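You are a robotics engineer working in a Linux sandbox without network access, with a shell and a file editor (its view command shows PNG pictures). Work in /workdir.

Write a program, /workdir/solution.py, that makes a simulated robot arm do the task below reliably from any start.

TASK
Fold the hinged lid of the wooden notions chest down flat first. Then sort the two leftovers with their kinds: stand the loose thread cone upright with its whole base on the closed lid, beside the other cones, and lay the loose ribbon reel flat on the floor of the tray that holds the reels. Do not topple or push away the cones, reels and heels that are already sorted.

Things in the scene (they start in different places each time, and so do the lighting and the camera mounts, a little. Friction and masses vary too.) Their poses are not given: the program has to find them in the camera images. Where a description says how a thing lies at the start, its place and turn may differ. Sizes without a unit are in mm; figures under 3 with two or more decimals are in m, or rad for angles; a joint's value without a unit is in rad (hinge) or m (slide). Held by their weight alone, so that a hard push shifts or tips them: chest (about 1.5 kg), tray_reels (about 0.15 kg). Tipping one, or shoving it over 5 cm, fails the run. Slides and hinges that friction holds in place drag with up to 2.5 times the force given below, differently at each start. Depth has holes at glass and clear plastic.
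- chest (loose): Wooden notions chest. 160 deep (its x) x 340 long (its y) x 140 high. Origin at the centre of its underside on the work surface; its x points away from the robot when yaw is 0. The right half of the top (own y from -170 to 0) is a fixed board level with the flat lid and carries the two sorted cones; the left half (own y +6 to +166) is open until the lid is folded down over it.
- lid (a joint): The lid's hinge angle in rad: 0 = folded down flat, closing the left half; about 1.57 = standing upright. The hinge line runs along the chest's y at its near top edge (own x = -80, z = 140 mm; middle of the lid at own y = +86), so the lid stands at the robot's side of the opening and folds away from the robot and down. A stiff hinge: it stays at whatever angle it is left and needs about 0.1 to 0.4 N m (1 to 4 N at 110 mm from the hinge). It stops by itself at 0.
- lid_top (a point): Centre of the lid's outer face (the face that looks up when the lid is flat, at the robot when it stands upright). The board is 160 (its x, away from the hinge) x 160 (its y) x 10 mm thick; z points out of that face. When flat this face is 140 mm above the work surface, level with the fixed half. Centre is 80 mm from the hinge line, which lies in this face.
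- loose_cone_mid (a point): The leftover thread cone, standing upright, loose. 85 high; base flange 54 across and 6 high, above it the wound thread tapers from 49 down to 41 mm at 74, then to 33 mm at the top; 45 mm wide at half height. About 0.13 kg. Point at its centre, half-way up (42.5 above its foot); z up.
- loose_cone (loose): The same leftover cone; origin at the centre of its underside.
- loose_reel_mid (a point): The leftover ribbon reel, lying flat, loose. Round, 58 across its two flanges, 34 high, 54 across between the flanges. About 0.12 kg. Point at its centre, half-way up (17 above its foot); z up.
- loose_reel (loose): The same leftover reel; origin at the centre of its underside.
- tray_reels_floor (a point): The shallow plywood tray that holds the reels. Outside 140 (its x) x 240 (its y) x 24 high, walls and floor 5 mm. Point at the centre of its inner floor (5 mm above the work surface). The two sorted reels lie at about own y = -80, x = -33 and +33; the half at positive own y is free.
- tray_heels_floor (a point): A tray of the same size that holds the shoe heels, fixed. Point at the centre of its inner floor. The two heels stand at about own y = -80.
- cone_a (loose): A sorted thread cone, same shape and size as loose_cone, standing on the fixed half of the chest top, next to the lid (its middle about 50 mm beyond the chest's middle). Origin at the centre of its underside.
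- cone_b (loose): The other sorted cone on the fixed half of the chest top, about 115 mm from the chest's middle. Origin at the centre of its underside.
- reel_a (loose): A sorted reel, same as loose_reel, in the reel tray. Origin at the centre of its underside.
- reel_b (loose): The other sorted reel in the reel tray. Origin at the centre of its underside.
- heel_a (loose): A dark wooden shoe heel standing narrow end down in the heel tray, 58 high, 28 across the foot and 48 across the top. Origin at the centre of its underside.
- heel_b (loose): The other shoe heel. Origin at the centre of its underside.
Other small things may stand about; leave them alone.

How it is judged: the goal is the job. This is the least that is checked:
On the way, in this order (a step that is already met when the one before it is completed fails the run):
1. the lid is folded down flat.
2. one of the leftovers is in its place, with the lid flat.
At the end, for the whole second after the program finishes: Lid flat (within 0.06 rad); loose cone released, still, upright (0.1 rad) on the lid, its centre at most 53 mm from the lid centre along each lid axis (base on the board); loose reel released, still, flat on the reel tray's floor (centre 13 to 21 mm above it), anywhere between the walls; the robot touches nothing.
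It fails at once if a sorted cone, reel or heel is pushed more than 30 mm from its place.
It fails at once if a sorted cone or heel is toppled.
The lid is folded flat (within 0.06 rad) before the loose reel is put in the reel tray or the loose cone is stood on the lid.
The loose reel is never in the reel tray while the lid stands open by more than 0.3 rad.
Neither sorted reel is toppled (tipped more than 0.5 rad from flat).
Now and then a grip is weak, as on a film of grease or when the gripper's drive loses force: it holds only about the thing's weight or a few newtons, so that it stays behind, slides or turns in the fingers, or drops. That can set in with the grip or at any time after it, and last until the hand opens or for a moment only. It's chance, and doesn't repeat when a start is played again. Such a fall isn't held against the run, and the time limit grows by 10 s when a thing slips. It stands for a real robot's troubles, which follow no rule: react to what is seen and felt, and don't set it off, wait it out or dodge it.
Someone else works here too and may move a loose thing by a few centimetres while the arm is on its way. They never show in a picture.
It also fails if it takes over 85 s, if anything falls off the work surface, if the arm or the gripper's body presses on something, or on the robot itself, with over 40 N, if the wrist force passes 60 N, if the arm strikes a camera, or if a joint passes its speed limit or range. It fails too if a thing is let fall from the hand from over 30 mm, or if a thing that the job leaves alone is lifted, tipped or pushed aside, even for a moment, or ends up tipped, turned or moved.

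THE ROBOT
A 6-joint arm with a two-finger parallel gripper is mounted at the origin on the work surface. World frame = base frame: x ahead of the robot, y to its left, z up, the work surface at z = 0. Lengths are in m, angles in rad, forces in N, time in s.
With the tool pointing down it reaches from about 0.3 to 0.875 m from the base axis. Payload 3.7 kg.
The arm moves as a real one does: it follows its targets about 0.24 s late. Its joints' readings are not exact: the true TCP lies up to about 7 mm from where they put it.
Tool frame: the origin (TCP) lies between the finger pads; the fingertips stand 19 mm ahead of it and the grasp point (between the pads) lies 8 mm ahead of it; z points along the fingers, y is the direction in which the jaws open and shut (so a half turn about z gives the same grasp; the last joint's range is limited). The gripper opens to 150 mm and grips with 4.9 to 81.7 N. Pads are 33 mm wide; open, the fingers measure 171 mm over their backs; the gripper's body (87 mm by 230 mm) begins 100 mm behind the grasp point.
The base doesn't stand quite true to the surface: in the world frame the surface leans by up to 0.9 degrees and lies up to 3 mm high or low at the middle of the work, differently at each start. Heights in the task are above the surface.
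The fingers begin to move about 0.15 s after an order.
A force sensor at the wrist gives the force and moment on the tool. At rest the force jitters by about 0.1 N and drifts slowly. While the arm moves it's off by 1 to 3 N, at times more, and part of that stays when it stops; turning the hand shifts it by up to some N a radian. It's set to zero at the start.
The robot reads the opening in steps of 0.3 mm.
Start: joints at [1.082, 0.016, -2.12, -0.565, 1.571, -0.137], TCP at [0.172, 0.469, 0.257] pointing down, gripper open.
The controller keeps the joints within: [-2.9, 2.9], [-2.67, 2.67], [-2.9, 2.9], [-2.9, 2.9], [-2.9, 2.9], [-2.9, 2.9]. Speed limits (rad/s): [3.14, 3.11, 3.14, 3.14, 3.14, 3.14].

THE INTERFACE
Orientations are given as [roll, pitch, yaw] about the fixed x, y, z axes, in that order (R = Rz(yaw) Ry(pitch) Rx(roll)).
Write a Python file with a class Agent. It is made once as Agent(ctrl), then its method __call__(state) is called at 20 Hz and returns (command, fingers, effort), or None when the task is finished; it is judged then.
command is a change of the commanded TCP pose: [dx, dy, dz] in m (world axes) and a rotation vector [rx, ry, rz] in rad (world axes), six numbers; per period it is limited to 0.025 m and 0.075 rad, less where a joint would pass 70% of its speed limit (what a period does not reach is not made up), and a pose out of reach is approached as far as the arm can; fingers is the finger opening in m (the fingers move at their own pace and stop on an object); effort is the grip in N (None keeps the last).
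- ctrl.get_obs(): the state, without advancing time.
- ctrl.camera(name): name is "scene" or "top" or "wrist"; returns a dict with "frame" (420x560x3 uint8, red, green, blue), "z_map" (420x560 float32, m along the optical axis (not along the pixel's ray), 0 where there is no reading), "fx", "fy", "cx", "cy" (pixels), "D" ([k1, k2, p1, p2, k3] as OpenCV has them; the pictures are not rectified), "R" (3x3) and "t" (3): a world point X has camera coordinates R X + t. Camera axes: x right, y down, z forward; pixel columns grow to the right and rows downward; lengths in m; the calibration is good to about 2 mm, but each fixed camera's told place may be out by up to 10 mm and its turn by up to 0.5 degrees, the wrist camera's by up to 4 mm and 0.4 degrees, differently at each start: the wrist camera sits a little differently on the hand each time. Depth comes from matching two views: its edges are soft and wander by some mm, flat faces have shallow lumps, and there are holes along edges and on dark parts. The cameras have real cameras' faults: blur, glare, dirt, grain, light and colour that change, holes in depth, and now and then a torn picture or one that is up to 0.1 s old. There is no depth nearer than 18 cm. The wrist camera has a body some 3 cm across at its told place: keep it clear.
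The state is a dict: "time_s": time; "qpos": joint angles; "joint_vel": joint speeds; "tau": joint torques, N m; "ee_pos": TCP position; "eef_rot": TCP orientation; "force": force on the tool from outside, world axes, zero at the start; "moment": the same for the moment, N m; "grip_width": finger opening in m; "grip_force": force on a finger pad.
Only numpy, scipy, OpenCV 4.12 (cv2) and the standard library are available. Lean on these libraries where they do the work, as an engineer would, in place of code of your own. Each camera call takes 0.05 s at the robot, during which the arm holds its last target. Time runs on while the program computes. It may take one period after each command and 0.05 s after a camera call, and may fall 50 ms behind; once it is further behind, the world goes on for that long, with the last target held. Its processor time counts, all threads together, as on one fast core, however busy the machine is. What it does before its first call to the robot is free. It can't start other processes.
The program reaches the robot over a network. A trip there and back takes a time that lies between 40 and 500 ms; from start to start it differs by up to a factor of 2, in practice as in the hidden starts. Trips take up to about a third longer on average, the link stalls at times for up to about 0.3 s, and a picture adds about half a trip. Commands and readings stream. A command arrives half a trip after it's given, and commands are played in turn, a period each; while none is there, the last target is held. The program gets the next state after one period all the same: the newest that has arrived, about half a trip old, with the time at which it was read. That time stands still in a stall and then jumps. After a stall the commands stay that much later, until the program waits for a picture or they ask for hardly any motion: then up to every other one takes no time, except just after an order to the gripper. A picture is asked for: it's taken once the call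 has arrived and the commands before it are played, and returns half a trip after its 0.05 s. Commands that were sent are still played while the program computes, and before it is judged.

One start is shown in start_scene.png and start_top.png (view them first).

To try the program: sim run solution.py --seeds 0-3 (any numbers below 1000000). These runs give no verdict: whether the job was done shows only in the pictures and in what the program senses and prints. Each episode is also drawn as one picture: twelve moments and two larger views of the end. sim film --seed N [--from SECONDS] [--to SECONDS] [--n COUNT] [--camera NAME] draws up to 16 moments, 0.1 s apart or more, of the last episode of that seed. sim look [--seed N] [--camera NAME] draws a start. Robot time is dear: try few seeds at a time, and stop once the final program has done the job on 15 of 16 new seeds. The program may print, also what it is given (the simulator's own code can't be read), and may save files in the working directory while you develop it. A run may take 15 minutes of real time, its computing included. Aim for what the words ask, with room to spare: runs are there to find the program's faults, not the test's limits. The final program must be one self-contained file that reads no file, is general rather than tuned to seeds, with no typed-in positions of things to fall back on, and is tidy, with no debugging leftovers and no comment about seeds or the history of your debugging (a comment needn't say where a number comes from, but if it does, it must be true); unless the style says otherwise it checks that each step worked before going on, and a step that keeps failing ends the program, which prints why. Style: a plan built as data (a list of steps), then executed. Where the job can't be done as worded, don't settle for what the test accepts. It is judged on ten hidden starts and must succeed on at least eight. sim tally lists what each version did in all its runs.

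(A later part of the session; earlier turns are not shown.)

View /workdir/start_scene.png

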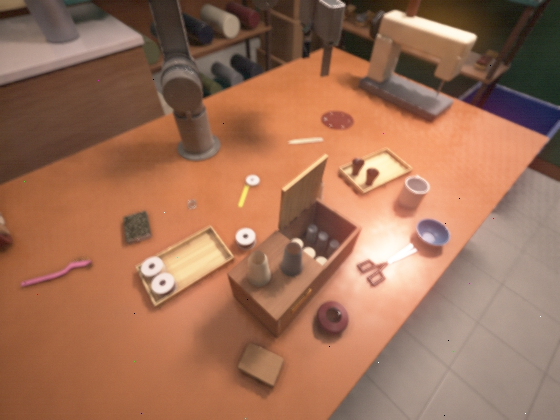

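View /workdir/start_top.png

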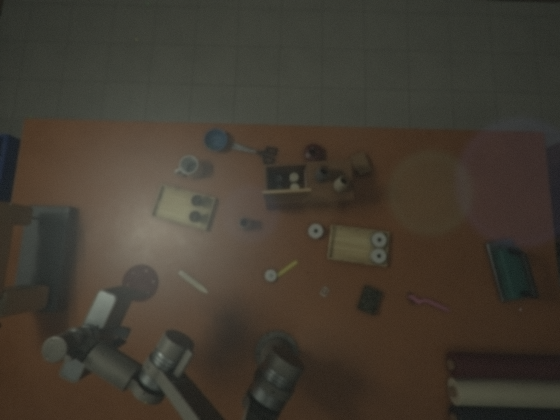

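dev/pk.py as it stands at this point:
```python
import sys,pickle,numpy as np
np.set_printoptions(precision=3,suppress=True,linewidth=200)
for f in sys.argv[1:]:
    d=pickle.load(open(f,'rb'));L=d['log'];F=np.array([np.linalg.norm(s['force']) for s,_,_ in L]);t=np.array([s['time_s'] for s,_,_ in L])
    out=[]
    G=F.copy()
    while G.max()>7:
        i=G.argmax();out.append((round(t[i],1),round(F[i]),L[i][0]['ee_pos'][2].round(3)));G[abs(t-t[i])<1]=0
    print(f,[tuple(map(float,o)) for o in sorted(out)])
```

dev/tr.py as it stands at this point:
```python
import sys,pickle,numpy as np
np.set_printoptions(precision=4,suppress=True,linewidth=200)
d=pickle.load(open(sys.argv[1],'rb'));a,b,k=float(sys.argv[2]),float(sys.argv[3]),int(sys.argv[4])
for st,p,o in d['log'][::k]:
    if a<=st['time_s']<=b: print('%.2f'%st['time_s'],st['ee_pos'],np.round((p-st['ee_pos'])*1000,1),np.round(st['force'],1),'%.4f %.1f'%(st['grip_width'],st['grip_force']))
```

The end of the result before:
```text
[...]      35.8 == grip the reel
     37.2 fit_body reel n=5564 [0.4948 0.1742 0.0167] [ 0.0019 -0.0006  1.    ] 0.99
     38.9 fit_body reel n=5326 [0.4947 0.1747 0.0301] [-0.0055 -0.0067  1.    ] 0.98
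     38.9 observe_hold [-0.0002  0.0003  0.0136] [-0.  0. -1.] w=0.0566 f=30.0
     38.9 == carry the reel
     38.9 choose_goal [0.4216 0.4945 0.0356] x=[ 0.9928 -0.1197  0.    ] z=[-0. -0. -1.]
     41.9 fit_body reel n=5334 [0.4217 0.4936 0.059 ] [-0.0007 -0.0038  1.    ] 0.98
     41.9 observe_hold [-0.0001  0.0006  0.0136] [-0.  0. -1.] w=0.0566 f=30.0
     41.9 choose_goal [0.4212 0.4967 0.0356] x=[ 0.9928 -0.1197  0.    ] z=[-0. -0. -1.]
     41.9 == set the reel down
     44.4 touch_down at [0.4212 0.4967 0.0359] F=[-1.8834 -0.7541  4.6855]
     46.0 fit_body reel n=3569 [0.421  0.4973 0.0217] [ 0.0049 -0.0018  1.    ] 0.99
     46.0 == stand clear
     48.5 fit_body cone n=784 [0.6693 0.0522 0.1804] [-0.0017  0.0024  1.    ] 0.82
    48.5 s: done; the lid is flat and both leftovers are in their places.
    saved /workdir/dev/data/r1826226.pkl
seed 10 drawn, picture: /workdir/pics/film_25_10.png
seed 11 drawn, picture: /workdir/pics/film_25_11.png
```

```bash
cd /workdir; sim film --seed 6 --from 21 --to 51 --n 16; python3 dev/pk.py dev/data/r18*.pkl; cd dev; python3 tr.py data/r1812232.pkl 39.8 43.5 3
```

View /workdir/pics/film_25_10.png

```text
picture: /workdir/pics/part_0_6.png
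dev/data/r1812232.pkl [(10.2, 14.0, 0.161), (33.8, 7.0, 0.186), (54.1, 8.0, 0.042)]
dev/data/r1814413.pkl [(10.7, 17.0, 0.157), (33.6, 19.0, 0.036), (49.0, 9.0, 0.179), (62.9, 15.0, 0.04)]
dev/data/r1823379.pkl [(10.1, 14.0, 0.157), (23.0, 8.0, 0.195)]
dev/data/r1826226.pkl [(7.1, 7.0, 0.289), (10.4, 18.0, 0.154), (24.5, 8.0, 0.194), (44.4, 8.0, 0.027)]
39.89 [ 0.4355 -0.1494  0.0303] [-0.4 -0.3 -1.3] [-0.4 -1.3  0.3] 0.1320 0.0
40.04 [ 0.4354 -0.1493  0.03  ] [-0.4 -0.4 -1. ] [-0.5 -1.3  0.3] 0.1237 0.0
40.20 [ 0.4354 -0.1493  0.0298] [-0.3 -0.4 -0.8] [-0.5 -1.1  0.1] 0.0968 0.0
40.34 [ 0.4353 -0.1493  0.0298] [-0.3 -0.4 -0.8] [-0.3 -1.4  0.2] 0.0718 0.0
40.49 [ 0.4353 -0.1493  0.0297] [-0.2 -0.4 -0.8] [-0.6 -1.1  0.3] 0.0569 30.0
40.64 [ 0.4353 -0.1493  0.0297] [-0.3 -0.4  2.3] [-0.3 -0.8  0.1] 0.0575 4.8
40.80 [ 0.4353 -0.1493  0.0297] [-0.3 -0.4 11.3] [-0.2 -1.  -0.1] 0.0578 3.3
40.94 [ 0.4346 -0.1489  0.0311] [ 0.5 -0.8 13. ] [-0.2 -1.6 -1.2] 0.0578 3.3
41.09 [ 0.4346 -0.1489  0.0379] [ 0.4 -0.8  6.2] [ 0.1 -1.3 -1. ] 0.0578 3.3
41.41 [ 0.4353 -0.1493  0.0443] [-0.2 -0.4 -0.9] [-0.3 -1.3 -0.5] 0.0578 3.3
41.57 [ 0.4352 -0.1492  0.0444] [-0.2 -0.5 -1. ] [-0.4 -1.6 -0.3] 0.0578 3.3
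41.73 [ 0.4352 -0.1492  0.0444] [-0.1 -0.5 -1. ] [-0.4 -1.5 -0.2] 0.0578 3.3
41.88 [ 0.4352 -0.1492  0.0444] [-0.1 -0.5 -1.1] [-0.7 -1.1 -0.5] 0.0578 3.3
42.02 [ 0.4354 -0.1493  0.0444] [-0.3 -0.4 -1.1] [-1.2 -0.8  1.1] 0.0575 10.0
42.02 [ 0.4354 -0.1493  0.0444] [-0.3 -0.4 -1.1] [-1.2 -0.9  1.4] 0.0575 10.0
42.33 [ 0.4353 -0.1493  0.0441] [-0.2 -0.5 -0.7] [-0.3 -1.2 -0.3] 0.0909 0.0
42.48 [ 0.4353 -0.1493  0.044 ] [-0.2 -0.5 -0.7] [-0.4 -1.1 -0.2] 0.1174 0.0
42.61 [ 0.4353 -0.1493  0.0441] [-0.3 -0.4  1.1] [-0.5 -1.2 -0.3] 0.1308 0.0
42.77 [ 0.4353 -0.1493  0.0441] [-0.3 -0.4 17.4] [-0.6 -1.2 -0. ] 0.1320 0.0
42.92 [ 0.4346 -0.1489  0.0453] [ 0.5 -0.8 36.1] [-1.  -1.2 -1.1] 0.1320 0.0
43.08 [ 0.4347 -0.1489  0.0569] [ 0.4 -0.8 29.9] [-0.  -1.7  0.5] 0.1320 0.0
43.22 [ 0.4359 -0.1496  0.0734] [-0.8 -0.2 13.5] [ 0.9 -0.7  0.2] 0.1320 0.0
43.36 [ 0.4363 -0.1498  0.0835] [-1.2  0.1  3.3] [-0.4 -1.1  0.3] 0.1320 0.0
43.36 [ 0.4363 -0.1498  0.0835] [-1.2  0.1  3.3] [-0.4 -1.1  0.3] 0.1320 0.0
```

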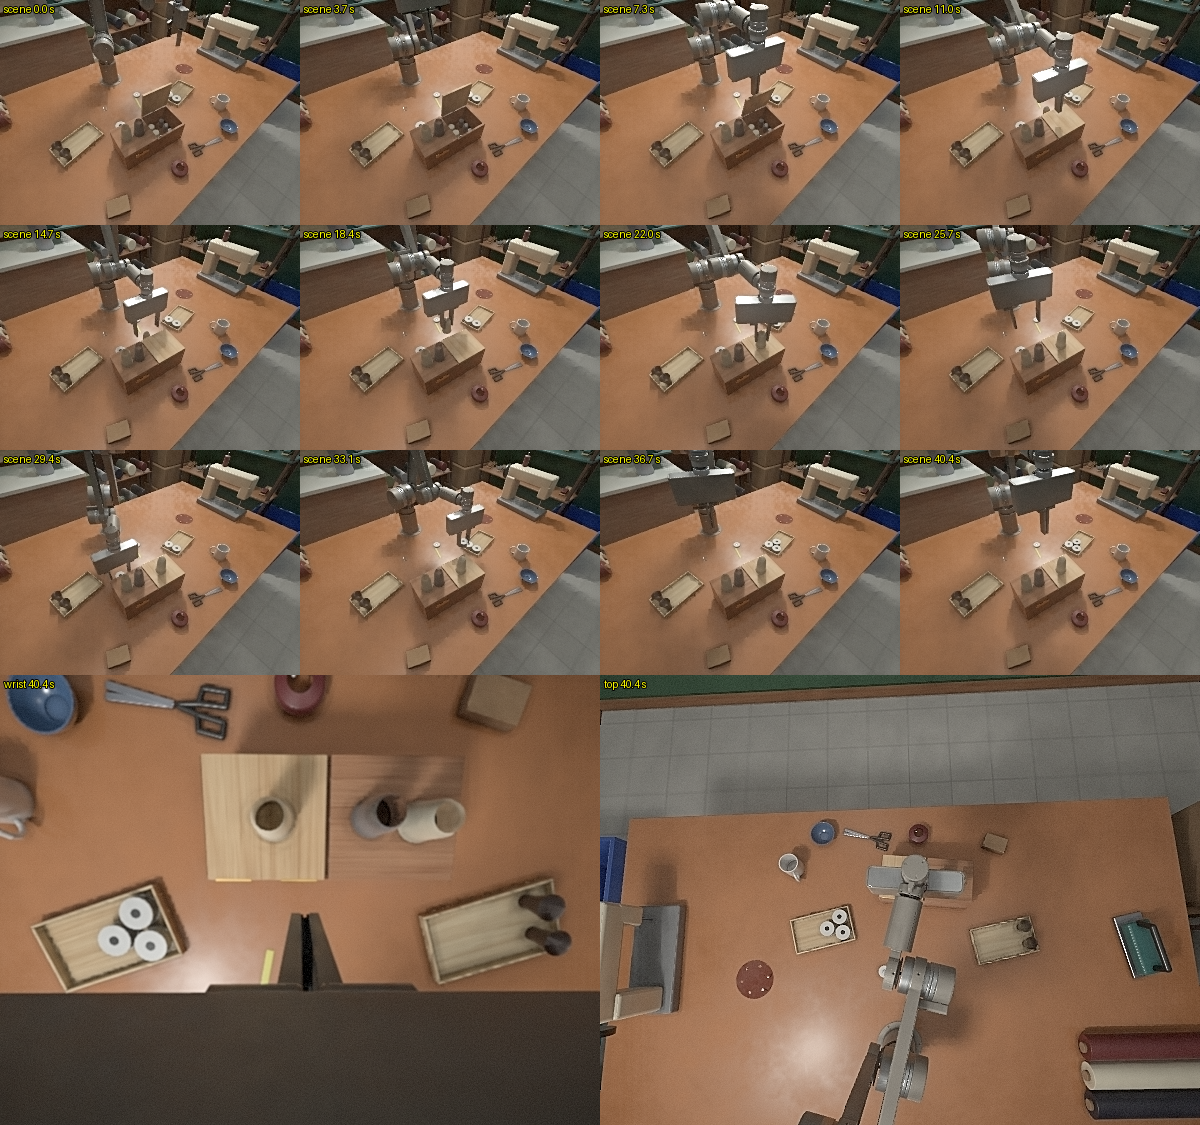

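View /workdir/pics/part_0_6.png

```bash
cd /workdir; awk 'length>120{print FILENAME":"NR": "length}' solution.py; sed -n '/^# -* the job/,$p' solution.py
```

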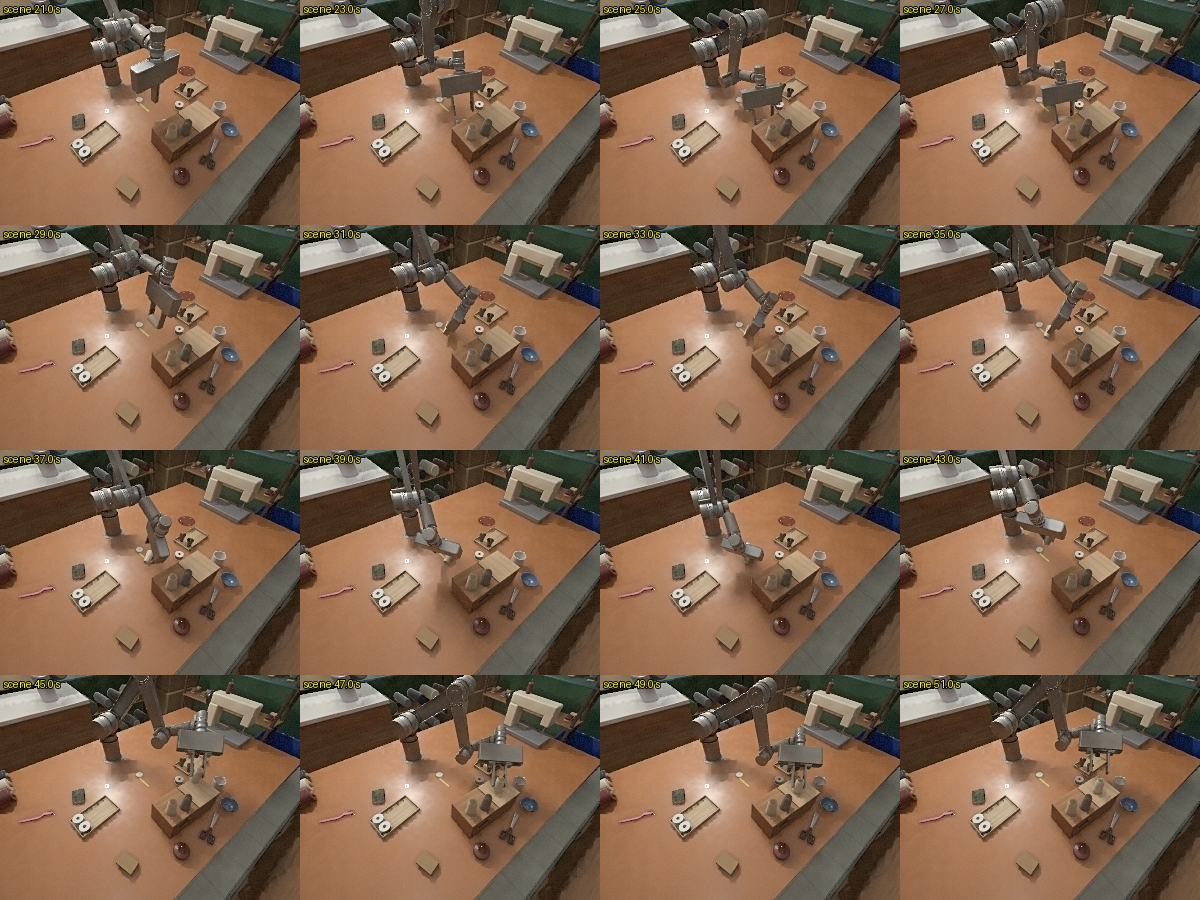

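```text
solution.py:816: 123
solution.py:1009: 123
solution.py:1013: 127
# ------------------------------------------------------------------------------- the job

@dataclass
class Leftover:
    shape: Shape
    body: Body = None       # where it was last seen
    placed: bool = False


@dataclass
class Grasp:
    pose: Pose
    opening: float
    aside: bool = False     # it cannot be set upright from this grasp, only laid down elsewhere


Hold = namedtuple("Hold", "body width squeeze")     # a leftover in the hand, in the tool frame


class Job:
    """What is known of the scene, and the actions and checks that the plan's steps name."""
    SURVEY_HEIGHT = 0.44
    HOVER = 0.035           # the gap at which the hand, or what it holds, stops to look
    CLEAR = 0.018           # the margin kept while travelling
    TEST_LIFT = 0.015
    MOST_LEAN = 1.25

    def __init__(self, robot):
        self.robot = robot
        self.chest = self.tray = self.lid_angle = None
        self.leftovers = {"cone": Leftover(CONE), "reel": Leftover(REEL)}
        self.clutter = HeightMap()      # everything but the chest, the tray and the leftovers
        self.on_chest = self.in_tray = np.zeros((0, 3))     # the sorted things, in those frames
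        self.grasp = self.hold = self.goal = None

    # ---- knowing the scene

    def obstacles(self, without=None):
        """A height map of everything but one leftover."""
        scene = HeightMap(self.clutter.heights)
        scene.add_area(outside_box(*HeightMap.own_coordinates(self.chest), CHEST_HALF) < 0, CHEST_TOP)
        scene.add_points(self.chest.to_world(self.on_chest))
        if self.lid_angle > 0.1:
            edge = LID_LENGTH * np.array([np.cos(self.lid_angle), np.sin(self.lid_angle)])
            scene.add_hull(self.chest.to_world(
                lattice(np.array([0.0, edge[0]]) - CHEST_HALF[0], [0.0, CHEST_HALF[1]], [CHEST_TOP + edge[1]])))
        out = outside_box(*HeightMap.own_coordinates(self.tray), TRAY_HALF)
        scene.add_area((out < 0) & (out > -TRAY_WALL), TRAY_TOP)
        scene.add_points(self.tray.to_world(self.in_tray))
        for thing in self.leftovers.values():
            if thing is not without:
                scene.add_hull(thing.shape.rims(thing.body))
        return scene

    def support_at(self, point):
        if outside_box(*self.chest.to_own(point)[:2], CHEST_HALF) < 0:
            return CHEST_TOP
        if self.tray is not None and outside_box(*self.tray.to_own(point)[:2], TRAY_HALF) < 0:
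            return TRAY_FLOOR
        return 0.0

    def home_of(self, thing):
        """The spot on which a leftover belongs."""
        if thing.shape is CONE:
            return self.chest.to_world([0.0, LID_MIDDLE - 0.012, CHEST_TOP])
        return self.tray.to_world([0.0, 0.032, TRAY_FLOOR])

    def is_home(self, thing):
        centre, axis = thing.body
        if thing.shape is CONE:
            x, y, h = self.chest.to_own(centre)
            return max(abs(x), abs(y - LID_MIDDLE)) < 0.042 and is_standing(thing.body) and h > CHEST_TOP
        x, y, h = self.tray.to_own(centre)
        return (outside_box(x, y, TRAY_HALF) < -REEL.radius and angle_between(axis, UP) < 0.1
                and abs(h - TRAY_FLOOR - REEL.half_height) < 0.004)

    def update_home(self, view, thing):
        """Notes where the chest or the tray is now, if the view shows it."""
        if thing.shape is CONE:
            self.chest = track_frame(view, CHEST, self.chest) or self.chest
        else:
            self.tray = track_frame(view, TRAY, self.tray) or self.tray

    def spot(self, view, thing, reach):
        """Looks for a leftover among the points that nothing known accounts for.

        Clumps are tried nearest first; in case it has merged with another, so is its last place.
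        """
        points = view.points[view.points[:, 2] > 0.012]
        points = points[np.linalg.norm(points[:, :2] - thing.body.centre[:2], axis=1) < reach + 0.06]
        points = points[points[:, 2] > self.obstacles(thing).under(points, 0.008) + 0.008]
        clumps = HeightMap.clumps(points)
        clumps.sort(key=lambda c: np.linalg.norm(c.mean(0)[:2] - thing.body.centre[:2]))
        for clump in clumps[:6]:
            body, score = identify(view, thing.shape, clump, self.support_at(np.median(clump, axis=0)))
            if score > LEAST_FIT:
                thing.body = body
                return True
        points = points[thing.shape.distance(points, thing.body) < 0.02]
        if len(points) > 150:
            body, score = fit_body(view, thing.shape, points, thing.body)
            if score > SURE_FIT:
                thing.body = body
                return True
        return False

    def viewpoints(self):
        """Poses high before the chest, with the camera upright: the middle one, then to each side."""
        radius = max(0.33, self.chest.x - 0.29)
        for yaw in (0.0, -0.5, 0.5):
            yield Pose(turn(UP, yaw) @ (radius, 0.0, self.SURVEY_HEIGHT),
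                       turn(UP, yaw) @ turn([0, 1, 0], -0.2) @ pointing_down(0.0))

    # ---- choosing poses and routes

    def route(self, goal, thing=None, via=()):
        """A clear way to a pose, no higher than need be, with `thing` in the hand: a list of paths."""
        robot, scene, start = self.robot, self.obstacles(thing), self.robot.pose
        opening = max(robot.width, robot.opening)
        if thing is None:
            load, sag = None, 0.0
            direct = path_through(start, [goal.pos], goal.rot)
            if scene.clearance(direct, opening).min() >= self.CLEAR:
                return [direct]
        else:
            load, sag = thing.shape.rims(self.hold.body), 0.015
        level = max(start.pos[2], goal.pos[2])
        for height in np.r_[np.arange(level, 0.5, 0.01), np.arange(level, goal.pos[2], -0.02)]:
            top = Pose(np.r_[start.pos[:2], height], start.rot)
            across = path_through(top, [np.r_[p[:2], height] for p in (*via, goal.pos)], goal.rot)
            if scene.clearance([raised(p, -sag) for p in across], opening, load).min() >= self.CLEAR:
                return [path_through(start, [top.pos], start.rot), across,
                        path_through(across[-1], [goal.pos], goal.rot)]
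        raise StepFailed("there is no clear way for the arm")

    def travel(self, goal):
        for path in self.route(goal):
            yield from self.robot.follow(path, TRAVEL_SPEED)

    @staticmethod
    def tips_clear(pose, support):
        """The pose, raised if the fingertips would come too near to what is below."""
        lowest = pose.pos[2] + TIP * pose.rot[2, 2] - np.abs(pose.rot[2, :2]) @ (PAD_HALF, 0.045)
        return raised(pose, max(0.0, support + 0.005 - lowest))

    def grasp_poses(self, shape, body, endwise, shift):
        """Tool poses with level jaws that hold a body across its axis, or end to end."""
        if is_standing(body):
            yaws, leans, bite = np.degrees(self.chest.yaw) + np.arange(0, 360, 15), (0, -15, 15), shape.bite
        else:
            heading = np.degrees(np.arctan2(body.axis[1], body.axis[0])) + 90 * endwise
            yaws, leans, bite = (heading, heading + 180), np.arange(-48, 49, 8), 0.010
        rots = [pointing_down(yaw) @ turn([0, 1, 0], lean) for yaw in np.radians(yaws) for lean in np.radians(leans)]
        point, support = body.centre + shift * body.axis, self.support_at(body.centre)
        return [self.tips_clear(backed_off(Pose(point, rot), TIP - bite), support) for rot in rots]

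    def resting_poses(self, shape, held, rots, spot):
        """Tool poses with the given turns in which a held body rests on a spot."""
        rims = shape.rims(held)
        return [self.tips_clear(Pose(np.r_[(spot - rot @ held.centre)[:2], spot[2] - (rims @ rot[2]).min()], rot), spot[2])
                for rot in rots]

    def costs(self, scene, poses, opening, start):
        """What each pose costs in joint travel, tightness and lean; infinite where it cannot be had."""
        room = np.min([scene.clearance(some, opening) for some in
                       (poses, [raised(p, 0.08) for p in poses], [backed_off(p, 0.08) for p in poses])], axis=0)
        travel = np.abs(joints_at(poses) - joints_at([start])).max(axis=1)
        lean = np.array([angle_between(p.rot[:, 2], -UP) for p in poses])
        cost = travel + np.interp(room, HeightMap.MARGINS, (4.0, 1.8, 0.5, 0.0)) + 2.0 * lean**2 + 0.7 * (lean > 0.1)
        return np.where((room > 0) & (lean < self.MOST_LEAN), cost, np.inf)

    def best_release(self, scene, shape, held, start, spot):
        """The cheapest tool pose that stands a held body on a spot, and its cost."""
        top = held.axis if shape.taper or held.axis[2] < 0 else -held.axis
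        if angle_between(top, -UP) > self.MOST_LEAN:
            return None, np.inf
        upright = shortest_turn(start.rot @ top, UP) @ start.rot
        rots = [turn(UP, yaw) @ upright for yaw in np.linspace(-np.pi, np.pi, 24, endpoint=False)]
        poses = self.resting_poses(shape, held, rots, spot)
        costs = self.costs(scene, poses, 2 * shape.radius + 0.02, start)
        return poses[np.argmin(costs)], costs.min()

    def best_grasp(self, scene, shape, body, home=None, endwise=False, shift=0.0):
        """The cheapest grasp of a body (from which it can be stood on `home`), or None."""
        poses = self.grasp_poses(shape, body, endwise, shift)
        span = 2 * (shape.half_height if endwise else shape.radius)
        openings = np.minimum(span + np.array([0.075, 0.044, 0.016]), FULL_OPENING)
        costs = np.array([self.costs(scene, poses, opening, self.robot.pose) + penalty
                          for opening, penalty in zip(openings, (0.0, 0.3, 1.6))])
        best, best_cost, compared = None, np.inf, 0
        for i in np.argsort(costs.min(axis=0)):
            cost = costs[:, i].min()
            if compared == 5 or not np.isfinite(cost):
                break
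            if home is not None:
                cost += self.best_release(scene, shape, in_tool(body, poses[i]), poses[i], home)[1]
            compared += np.isfinite(cost)
            if cost < best_cost:
                best, best_cost = Grasp(poses[i], openings[costs[:, i].argmin()]), cost
        return best

    def lay_by(self, scene, thing, held, start):
        """A tool pose that lays a fallen leftover where it can be gripped and set upright, or None."""
        shape, now = thing.shape, from_tool(held, start)
        spots = lattice(np.arange(0.40, 0.73, 0.04), np.arange(-0.4, 0.41, 0.04), [0.0])
        spots = spots[scene.under(spots, 0.08) == 0]
        bodies, poses = [], []
        for spot in sorted(spots, key=lambda s: np.linalg.norm(s - now.centre))[:20]:
            headings = np.arctan2(spot[1], spot[0]) + np.radians([90, -90, 65, -65, 115, -115])
            rots = [turn(UP, h - np.arctan2(now.axis[1], now.axis[0])) @ start.rot for h in headings]
            poses += self.resting_poses(shape, held, rots, spot)
            bodies += [lying(shape, spot, h, shape.radius * (1 - shape.taper)) for h in headings]
        if not poses:
            return None
        costs = self.costs(scene, poses, FULL_OPENING * 0.75, start)
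        costs += [8.0 * np.linalg.norm((b.centre - now.centre)[:2]) for b in bodies]
        for i in np.argsort(costs)[:min(40, np.isfinite(costs).sum())]:
            grasp = self.best_grasp(scene, shape, bodies[i], self.home_of(thing))
            if grasp is not None and scene.clearance([grasp.pose], grasp.opening)[0] > self.CLEAR:
                return poses[i]
        return None

    def choose_grasp(self, thing):
        scene, shape, body = self.obstacles(thing), thing.shape, squared_up(thing.body)
        grasp = self.best_grasp(scene, shape, body, self.home_of(thing))
        if grasp is not None:
            return grasp
        shift = 0.6 * shape.half_height
        for way in [] if is_standing(body) else [(False, 0.0), (True, 0.0), (False, shift), (False, -shift)]:
            grasp = self.best_grasp(scene, shape, body, None, *way)
            if grasp is not None and self.lay_by(scene, thing, in_tool(body, grasp.pose), grasp.pose):
                return Grasp(grasp.pose, grasp.opening, aside=True)
        raise StepFailed(f"there is no room to grip the {shape.name}")

    def choose_goal(self, thing):
        """The tool pose at which to let go of the held leftover."""
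        scene, pose, held = self.obstacles(thing), self.robot.pose, self.hold.body
        if not self.grasp.aside:
            goal, cost = self.best_release(scene, thing.shape, held, pose, self.home_of(thing))
            if np.isfinite(cost):
                return goal
            self.grasp.aside = True
        goal = self.lay_by(scene, thing, held, pose)
        if goal is None:
            raise StepFailed(f"there is no room to put the {thing.shape.name} down")
        return goal

    # ---- steps: surveying

    def calibrate(self):
        robot = self.robot
        yield from robot.set_fingers(FULL_OPENING, LIGHT_GRIP)
        robot.mount = calibrate_mount(robot.ctrl.camera("wrist"), robot.measured(), robot.width)

    def find_chest(self):
        yield from self.robot.wait(PERIOD)
        view = View(self.robot.ctrl.camera("top"), np.zeros(3))
        self.chest = search_frame(view, CHEST, np.linspace(-0.9, 0.9, 19))
        if self.chest is None:
            raise StepFailed("the top camera does not show the chest")

    def survey(self):
        """Looks from one viewpoint after another until everything has been seen."""
        robot, views = self.robot, []
        robot.opening = 0.0
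        for pose in self.viewpoints():
            above = np.r_[robot.pose.pos[:2] * 0.75 + pose.pos[:2] * 0.25, self.SURVEY_HEIGHT]
            yield from robot.follow(path_through(robot.pose, [above, pose.pos], pose.rot), TRAVEL_SPEED)
            view = yield from robot.look()
            views.append(view)
            if self.lid_angle is None:
                self.observe_lid(view)
            self.tray = self.tray or search_frame(view, TRAY, np.linspace(-np.pi, np.pi, 64, endpoint=False))
            self.identify_leftovers(view)
            if not self.unseen():
                for seen in views:
                    self.map_scene(seen)
                return

    def check_surveyed(self):
        yield from ()
        if self.unseen():
            raise StepFailed("cannot see the " + " or the ".join(self.unseen()))

    def unseen(self):
        known = {"lid": self.lid_angle, TRAY.name: self.tray, **{n: t.body for n, t in self.leftovers.items()}}
        return [name for name, value in known.items() if value is None]

    def observe_lid(self, view):
        chest = track_frame(view, CHEST, self.chest)
        angle = None if chest is None else measure_lid(view, chest)
        if angle is not None:
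            self.chest, self.lid_angle = chest, angle
        return angle is not None

    def loose_clumps(self, points):
< truncated lines 300-314 >
...hape, clump, 0.0)):
                    body, score = fit_body(view, thing.shape, clump, guess)
                    if score > best_score and abs(body.centre[2] - thing.shape.half_height) < 0.005:
                        thing.body, best_score = body, score

    def map_scene(self, view):
        """Adds what a view shows to the things that are to be left alone."""
        for clump in self.loose_clumps(view.firm):
            middle = np.median(clump[:, :2], axis=0)
            if all(np.linalg.norm(middle - t.body.centre[:2]) > 0.065 for t in self.leftovers.values()):
                self.clutter.add_points(clump)
        points = view.firm[view.firm[:, 2] > 0.03]
        own = self.tray.to_own(points)
        reels = own[(outside_box(own[:, 0], own[:, 1], TRAY_HALF) < 0) & (own[:, 2] < 0.05) & (own[:, 1] < 0)]
        self.in_tray = np.vstack([self.in_tray, reels])
        own = self.chest.to_own(points)
        cones = own[(outside_box(own[:, 0], own[:, 1], CHEST_HALF) < 0) & (own[:, 1] < -0.015)
                    & (own[:, 2] > CHEST_TOP + 0.03)]
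        self.on_chest = np.vstack([self.on_chest, cones * (1, 1, 0) + (CHEST_TOP + 2 * CONE.half_height) * UP])

    # ---- steps: the lid

    def lid_push_pose(self, angle):
        """The closed fingers with their leading edge on the lid's outer face at a hinge angle.

        The edge starts far from the hinge, where the push is lightest, and slides toward it,
        so that friction presses the chest down rather than lifting it.
        """
        radius = np.interp(angle, [0.5, np.pi / 2], [0.118, 0.144])
        edge = radius * np.array([np.cos(angle), np.sin(min(angle, np.pi / 2))])
        own = [edge[0] - CHEST_HALF[0] - PAD_HALF, LID_MIDDLE - 0.02, CHEST_TOP + edge[1] + TIP]
        return Pose(self.chest.to_world(own), pointing_down(self.chest.yaw))

    def fold_lid(self):
        robot = self.robot
        robot.opening = 0.0
        if self.lid_angle > 0.8:
            over = self.lid_push_pose(self.lid_angle + 0.35)
            yield from self.travel(Pose(np.r_[over.pos[:2], CHEST_TOP + LID_LENGTH + TIP + 0.04], over.rot))
            if not self.observe_lid((yield from robot.look())):
                raise StepFailed("cannot see the lid")
        arc = [self.lid_push_pose(a) for a in np.linspace(self.lid_angle + 0.3, 0.06, 40)]
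        yield from robot.move(Pose(np.r_[arc[0].pos[:2], max(robot.pose.pos[2], arc[0].pos[2])], arc[0].rot), TRAVEL_SPEED)
        yield from robot.move(arc[0], CARRY_SPEED)
        if (yield from robot.follow(arc, PUSH_SPEED, robot.force_alarm(25.0))):
            yield from robot.touch_down(0.013, 5.0)
        yield from robot.move(Pose(robot.pose.pos + turn(UP, self.chest.yaw) @ (-0.01, 0.0, 0.02), robot.pose.rot), NEAR_SPEED)

    def over_chest(self):
        return Pose(self.chest.to_world([-0.09, 0.04, 0.35]), pointing_down(self.chest.yaw))

    def see_lid_flat(self):
        view = yield from self.robot.look()
        if not self.observe_lid(view):
            raise StepFailed("cannot see the lid")
        if self.lid_angle > LID_FLAT:
            raise StepFailed(f"the lid is open by {self.lid_angle:.2f} rad")
        return view

    def check_lid(self):
        yield from self.robot.move(self.over_chest(), TRAVEL_SPEED)
        self.map_scene((yield from self.see_lid_flat()))

    # ---- steps: a leftover

    def hover_by(self, thing, pose):
        """The pose drawn back along the fingers until they are clear of a leftover."""
        nearest = ((thing.shape.rims(thing.body) - pose.pos) @ pose.rot[:, 2]).min()
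        return backed_off(pose, max(0.0, TIP - nearest + self.HOVER))

    def search(self, thing):
        """Looks for a leftover from above where it last was, then from the viewpoints."""
        robot, last = self.robot, thing.body.centre[:2]
        radius = np.clip(np.linalg.norm(last) - 0.07, 0.36, 0.72)
        over = Pose(np.r_[unit(last) * radius, 0.34], pointing_down(np.arctan2(last[1], last[0])))
        robot.opening = 0.0
        for pose in [over, *self.viewpoints()]:
            yield from self.travel(pose)
            view = yield from robot.look()
            self.chest = track_frame(view, CHEST, self.chest) or self.chest
            self.tray = track_frame(view, TRAY, self.tray) or self.tray
            if self.spot(view, thing, 1.0):
                return
        raise StepFailed(f"cannot find the {thing.shape.name}")

    def approach(self, thing):
        """Brings the open hand up to a leftover that is seen to stay where it is."""
        robot = self.robot
        if self.grasp is not None and not self.spot((yield from robot.look()), thing, 0.15):
            yield from self.search(thing)
        for _ in range(5):
            if self.is_home(thing):
                thing.placed, self.grasp = True, None
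                return
            self.grasp, before = self.choose_grasp(thing), thing.body
            robot.opening = self.grasp.opening
            yield from self.travel(self.hover_by(thing, self.grasp.pose))
            if not self.spot((yield from robot.look()), thing, 0.12):
                yield from self.search(thing)
                continue
            shift = thing.body.centre - before.centre
            aligned = thing.body.axis @ before.axis
            if np.linalg.norm(shift) < 0.010 and (aligned if thing.shape.taper else abs(aligned)) > 0.98:
                moved = Pose(self.grasp.pose.pos + shift, self.grasp.pose.rot)
                self.grasp.pose = self.tips_clear(moved, self.support_at(thing.body.centre))
                return
        raise StepFailed(f"the {thing.shape.name} does not stay still")

    def grip(self, thing):
        """Puts the open fingers around a leftover, sees that it is there, grips and lifts it a little."""
        robot, pose = self.robot, self.grasp.pose
        hover, expected = self.hover_by(thing, pose), in_tool(squared_up(thing.body), pose)
        yield from robot.set_fingers(self.grasp.opening, LIGHT_GRIP)
        yield from robot.move(hover, NEAR_SPEED)
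        seen = None
        if (yield from robot.move(pose, NEAR_SPEED, robot.force_alarm(12.0))):
            seen = self.body_in_hand((yield from robot.look()), thing, expected)
        if seen is None or np.linalg.norm(seen.centre - expected.centre) > 0.009:
            yield from robot.move(hover, NEAR_SPEED)
            raise StepFailed(f"the {thing.shape.name} is not between the fingers")
        yield from robot.set_fingers(0.0, GRIP)
        self.hold = Hold(Body(expected.centre * (1, 0, 1), expected.axis), robot.width, robot.squeeze)
        yield from robot.move(raised(pose, self.TEST_LIFT), NEAR_SPEED)

    def check_grip(self, thing):
        """Sees that the leftover came up with the hand; if not, sets it back and lets go."""
        robot, before = self.robot, self.hold.body
        if (yield from self.observe_hold(thing)):
            slid = robot.pose.rot @ (self.hold.body.centre - before.centre)
            if np.linalg.norm(slid) < 0.006 and robot.squeeze > 0.7 * GRIP:
                return
            gap = max(0.0, self.TEST_LIFT + min(slid[2], 0.0))
            yield from robot.move(raised(robot.pose, -max(0.0, gap - 0.004)), NEAR_SPEED / 2)
            yield from robot.touch_down(min(gap, 0.004), 4.0)
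        yield from self.let_go(thing, self.grasp.opening)
        raise StepFailed(f"the grip on the {thing.shape.name} did not hold")

    def body_in_hand(self, view, thing, expected):
        """A leftover as seen between the fingers, in the tool frame, or None."""
        shape, guess = thing.shape, from_tool(expected, view.tool)
        points = view.points[np.linalg.norm(view.points - guess.centre, axis=1) < shape.half_height + 0.03]
        points = points[points[:, 2] > self.obstacles(thing).under(points, 0.008) + 0.012]
        if len(points) < 150:
            return None
        best, best_score = None, 0.4
        for swing in (0.0, 0.7, -0.7):
            axis = turn(view.tool.rot[:, 1], swing) @ guess.axis
            body, score = fit_body(view, shape, points, Body(guess.centre, axis))
            if score > best_score:
                best, best_score = in_tool(body, view.tool), score
            if score > SURE_FIT:
                break
        return best

    def observe_hold(self, thing):
        """Notes how a leftover sits in the hand now. Returns the view, or None if it is gone."""
        robot, shape, (body, width, _) = self.robot, thing.shape, self.hold
        view = yield from robot.look()
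        if robot.width < 0.025:
            return None
        if shape.taper and robot.width < width - 0.0005:
            body = Body(body.centre - min((width - robot.width) / shape.taper, 0.04) * body.axis, body.axis)
        seen = self.body_in_hand(view, thing, body) or body
        axis = seen.axis if angle_between(seen.axis, body.axis) > 0.07 else body.axis
        self.hold = Hold(Body(seen.centre, axis), robot.width, robot.squeeze)
        thing.body = from_tool(self.hold.body, view.tool)
        return view

    def hold_changed(self):
        return abs(self.robot.width - self.hold.width) > 0.0008 or self.robot.squeeze < 0.6 * self.hold.squeeze

    def let_go(self, thing, opening):
        robot = self.robot
        yield from robot.set_fingers(opening, LIGHT_GRIP)
        thing.body, self.hold = from_tool(self.hold.body, robot.pose), None
        yield from robot.move(self.hover_by(thing, robot.pose), CARRY_SPEED)

    def carry(self, thing):
        """Takes a leftover to just above its place, stopping to look whenever the hold changes."""
        robot = self.robot
        for _ in range(6):
            self.goal = self.choose_goal(thing)
            above, now = raised(self.goal, self.HOVER), robot.pose
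            if np.linalg.norm(above.pos - now.pos) < 0.02 and np.trace(above.rot.T @ now.rot) > 2.9:
                return
            for path in self.route(above, thing, self.way_in(thing)):
                if not (yield from robot.follow(path, CARRY_SPEED, self.hold_changed)):
                    break
            view = yield from self.observe_hold(thing)
            if view is None:
                self.hold = None
                raise StepFailed(f"the {thing.shape.name} dropped from the hand")
            self.update_home(view, thing)
        raise StepFailed(f"the {thing.shape.name} keeps slipping")

    def way_in(self, thing):
        """The cone comes in over the lid's own edge, well away from the sorted cones."""
        x, y, _ = self.chest.to_own(thing.body.centre)
        if thing.shape is CONE and not self.grasp.aside and x < -CHEST_HALF[0] and y < LID_MIDDLE - 0.04:
            return [self.chest.to_world([min(x, -CHEST_HALF[0] - 0.05), LID_MIDDLE - 0.02, 0.0])]
        return []

    def set_down(self, thing):
        """Lowers a leftover until it is felt to touch, and lets go."""
        robot = self.robot
        bump = robot.force_alarm(8.0)
        yield from robot.move(Pose(np.r_[self.goal.pos[:2], robot.pose.pos[2]], self.goal.rot), NEAR_SPEED)
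        yield from robot.move(raised(self.goal, 0.005), NEAR_SPEED / 2, lambda: bump() or self.hold_changed())
        if not bump() and robot.width > 0.025:
            yield from robot.touch_down(robot.pose.pos[2] - self.goal.pos[2] + 0.008, 3.5)
        yield from self.let_go(thing, max(self.hold.width, 2 * thing.shape.radius) + 0.02)

    def check_placed(self, thing):
        for _ in range(2):
            view = yield from self.robot.look()
            self.update_home(view, thing)
            if self.spot(view, thing, 0.12):
                if not self.is_home(thing):
                    break
                thing.placed, self.grasp = True, None
                return
        raise StepFailed(f"the {thing.shape.name} is not yet in its place")

    # ---- steps: the end

    def stand_clear(self):
        self.robot.opening = 0.0
        yield from self.travel(self.over_chest())

    def check_chest(self):
        """Sees that the lid and the cone have stayed as they were left."""
        cone = self.leftovers["cone"]
        view = yield from self.see_lid_flat()
        if not (self.spot(view, cone, 0.12) and self.is_home(cone)):
            cone.placed = False
            yield from self.search(cone)
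            raise StepFailed("the cone was not seen on the lid")


@dataclass
class Step:
    name: str
    action: object
    check: object = None    # an action that checks its own work needs none
    thing: str = None       # the leftover that it handles; skipped once that is in its place
    retry_from: str = None  # the step to go back to after a failure; by default, this one
    tries: int = 3


def sorting_steps(thing):
    start = f"approach the {thing}"
    return [
        Step(start, Job.approach, thing=thing),
        Step(f"grip the {thing}", Job.grip, Job.check_grip, thing, start, tries=5),
        Step(f"carry the {thing}", Job.carry, None, thing, start, tries=4),
        Step(f"set the {thing} down", Job.set_down, Job.check_placed, thing, start, tries=4),
    ]


PLAN = [
    Step("calibrate the wrist camera", Job.calibrate),
    Step("find the chest", Job.find_chest),
    Step("survey the work surface", Job.survey, Job.check_surveyed, tries=2),
    Step("fold the lid flat", Job.fold_lid, Job.check_lid, tries=4),
    *sorting_steps("cone"),
    *sorting_steps("reel"),
    Step("stand clear", Job.stand_clear, Job.check_chest, retry_from="approach the cone"),
]


def execute(plan, job):
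    """Runs each step and its check, going back after a failure until a step is out of tries."""
    names = [step.name for step in plan]
    failures, index = Counter(), 0
    while index < len(plan):
        step = plan[index]
        args = [job.leftovers[step.thing]] if step.thing else []
        try:
            if not any(thing.placed for thing in args):
                for part in filter(None, (step.action, step.check)):
                    yield from part(job, *args)
            index += 1
        except StepFailed as why:
            failures[step.name] += 1
            print(f"{job.robot.state['time_s']:.1f} s: '{step.name}' failed: {why}")
            if job.hold is not None:
                print("Giving up: starting over would drop what is in the hand.")
                return
            if failures[step.name] >= step.tries:
                print(f"Giving up: '{step.name}' failed {step.tries} times.")
                return
            index = names.index(step.retry_from or step.name)
    print(f"{job.robot.state['time_s']:.1f} s: done; the lid is flat and both leftovers are in their places.")


class Agent:
    def __init__(self, ctrl):
        self.robot = Robot(ctrl)
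        self.commands = execute(PLAN, Job(self.robot))

    def __call__(self, state):
        self.robot.state = state
        command = next(self.commands, None)
        return None if command is None else (command, self.robot.opening, self.robot.effort)
```

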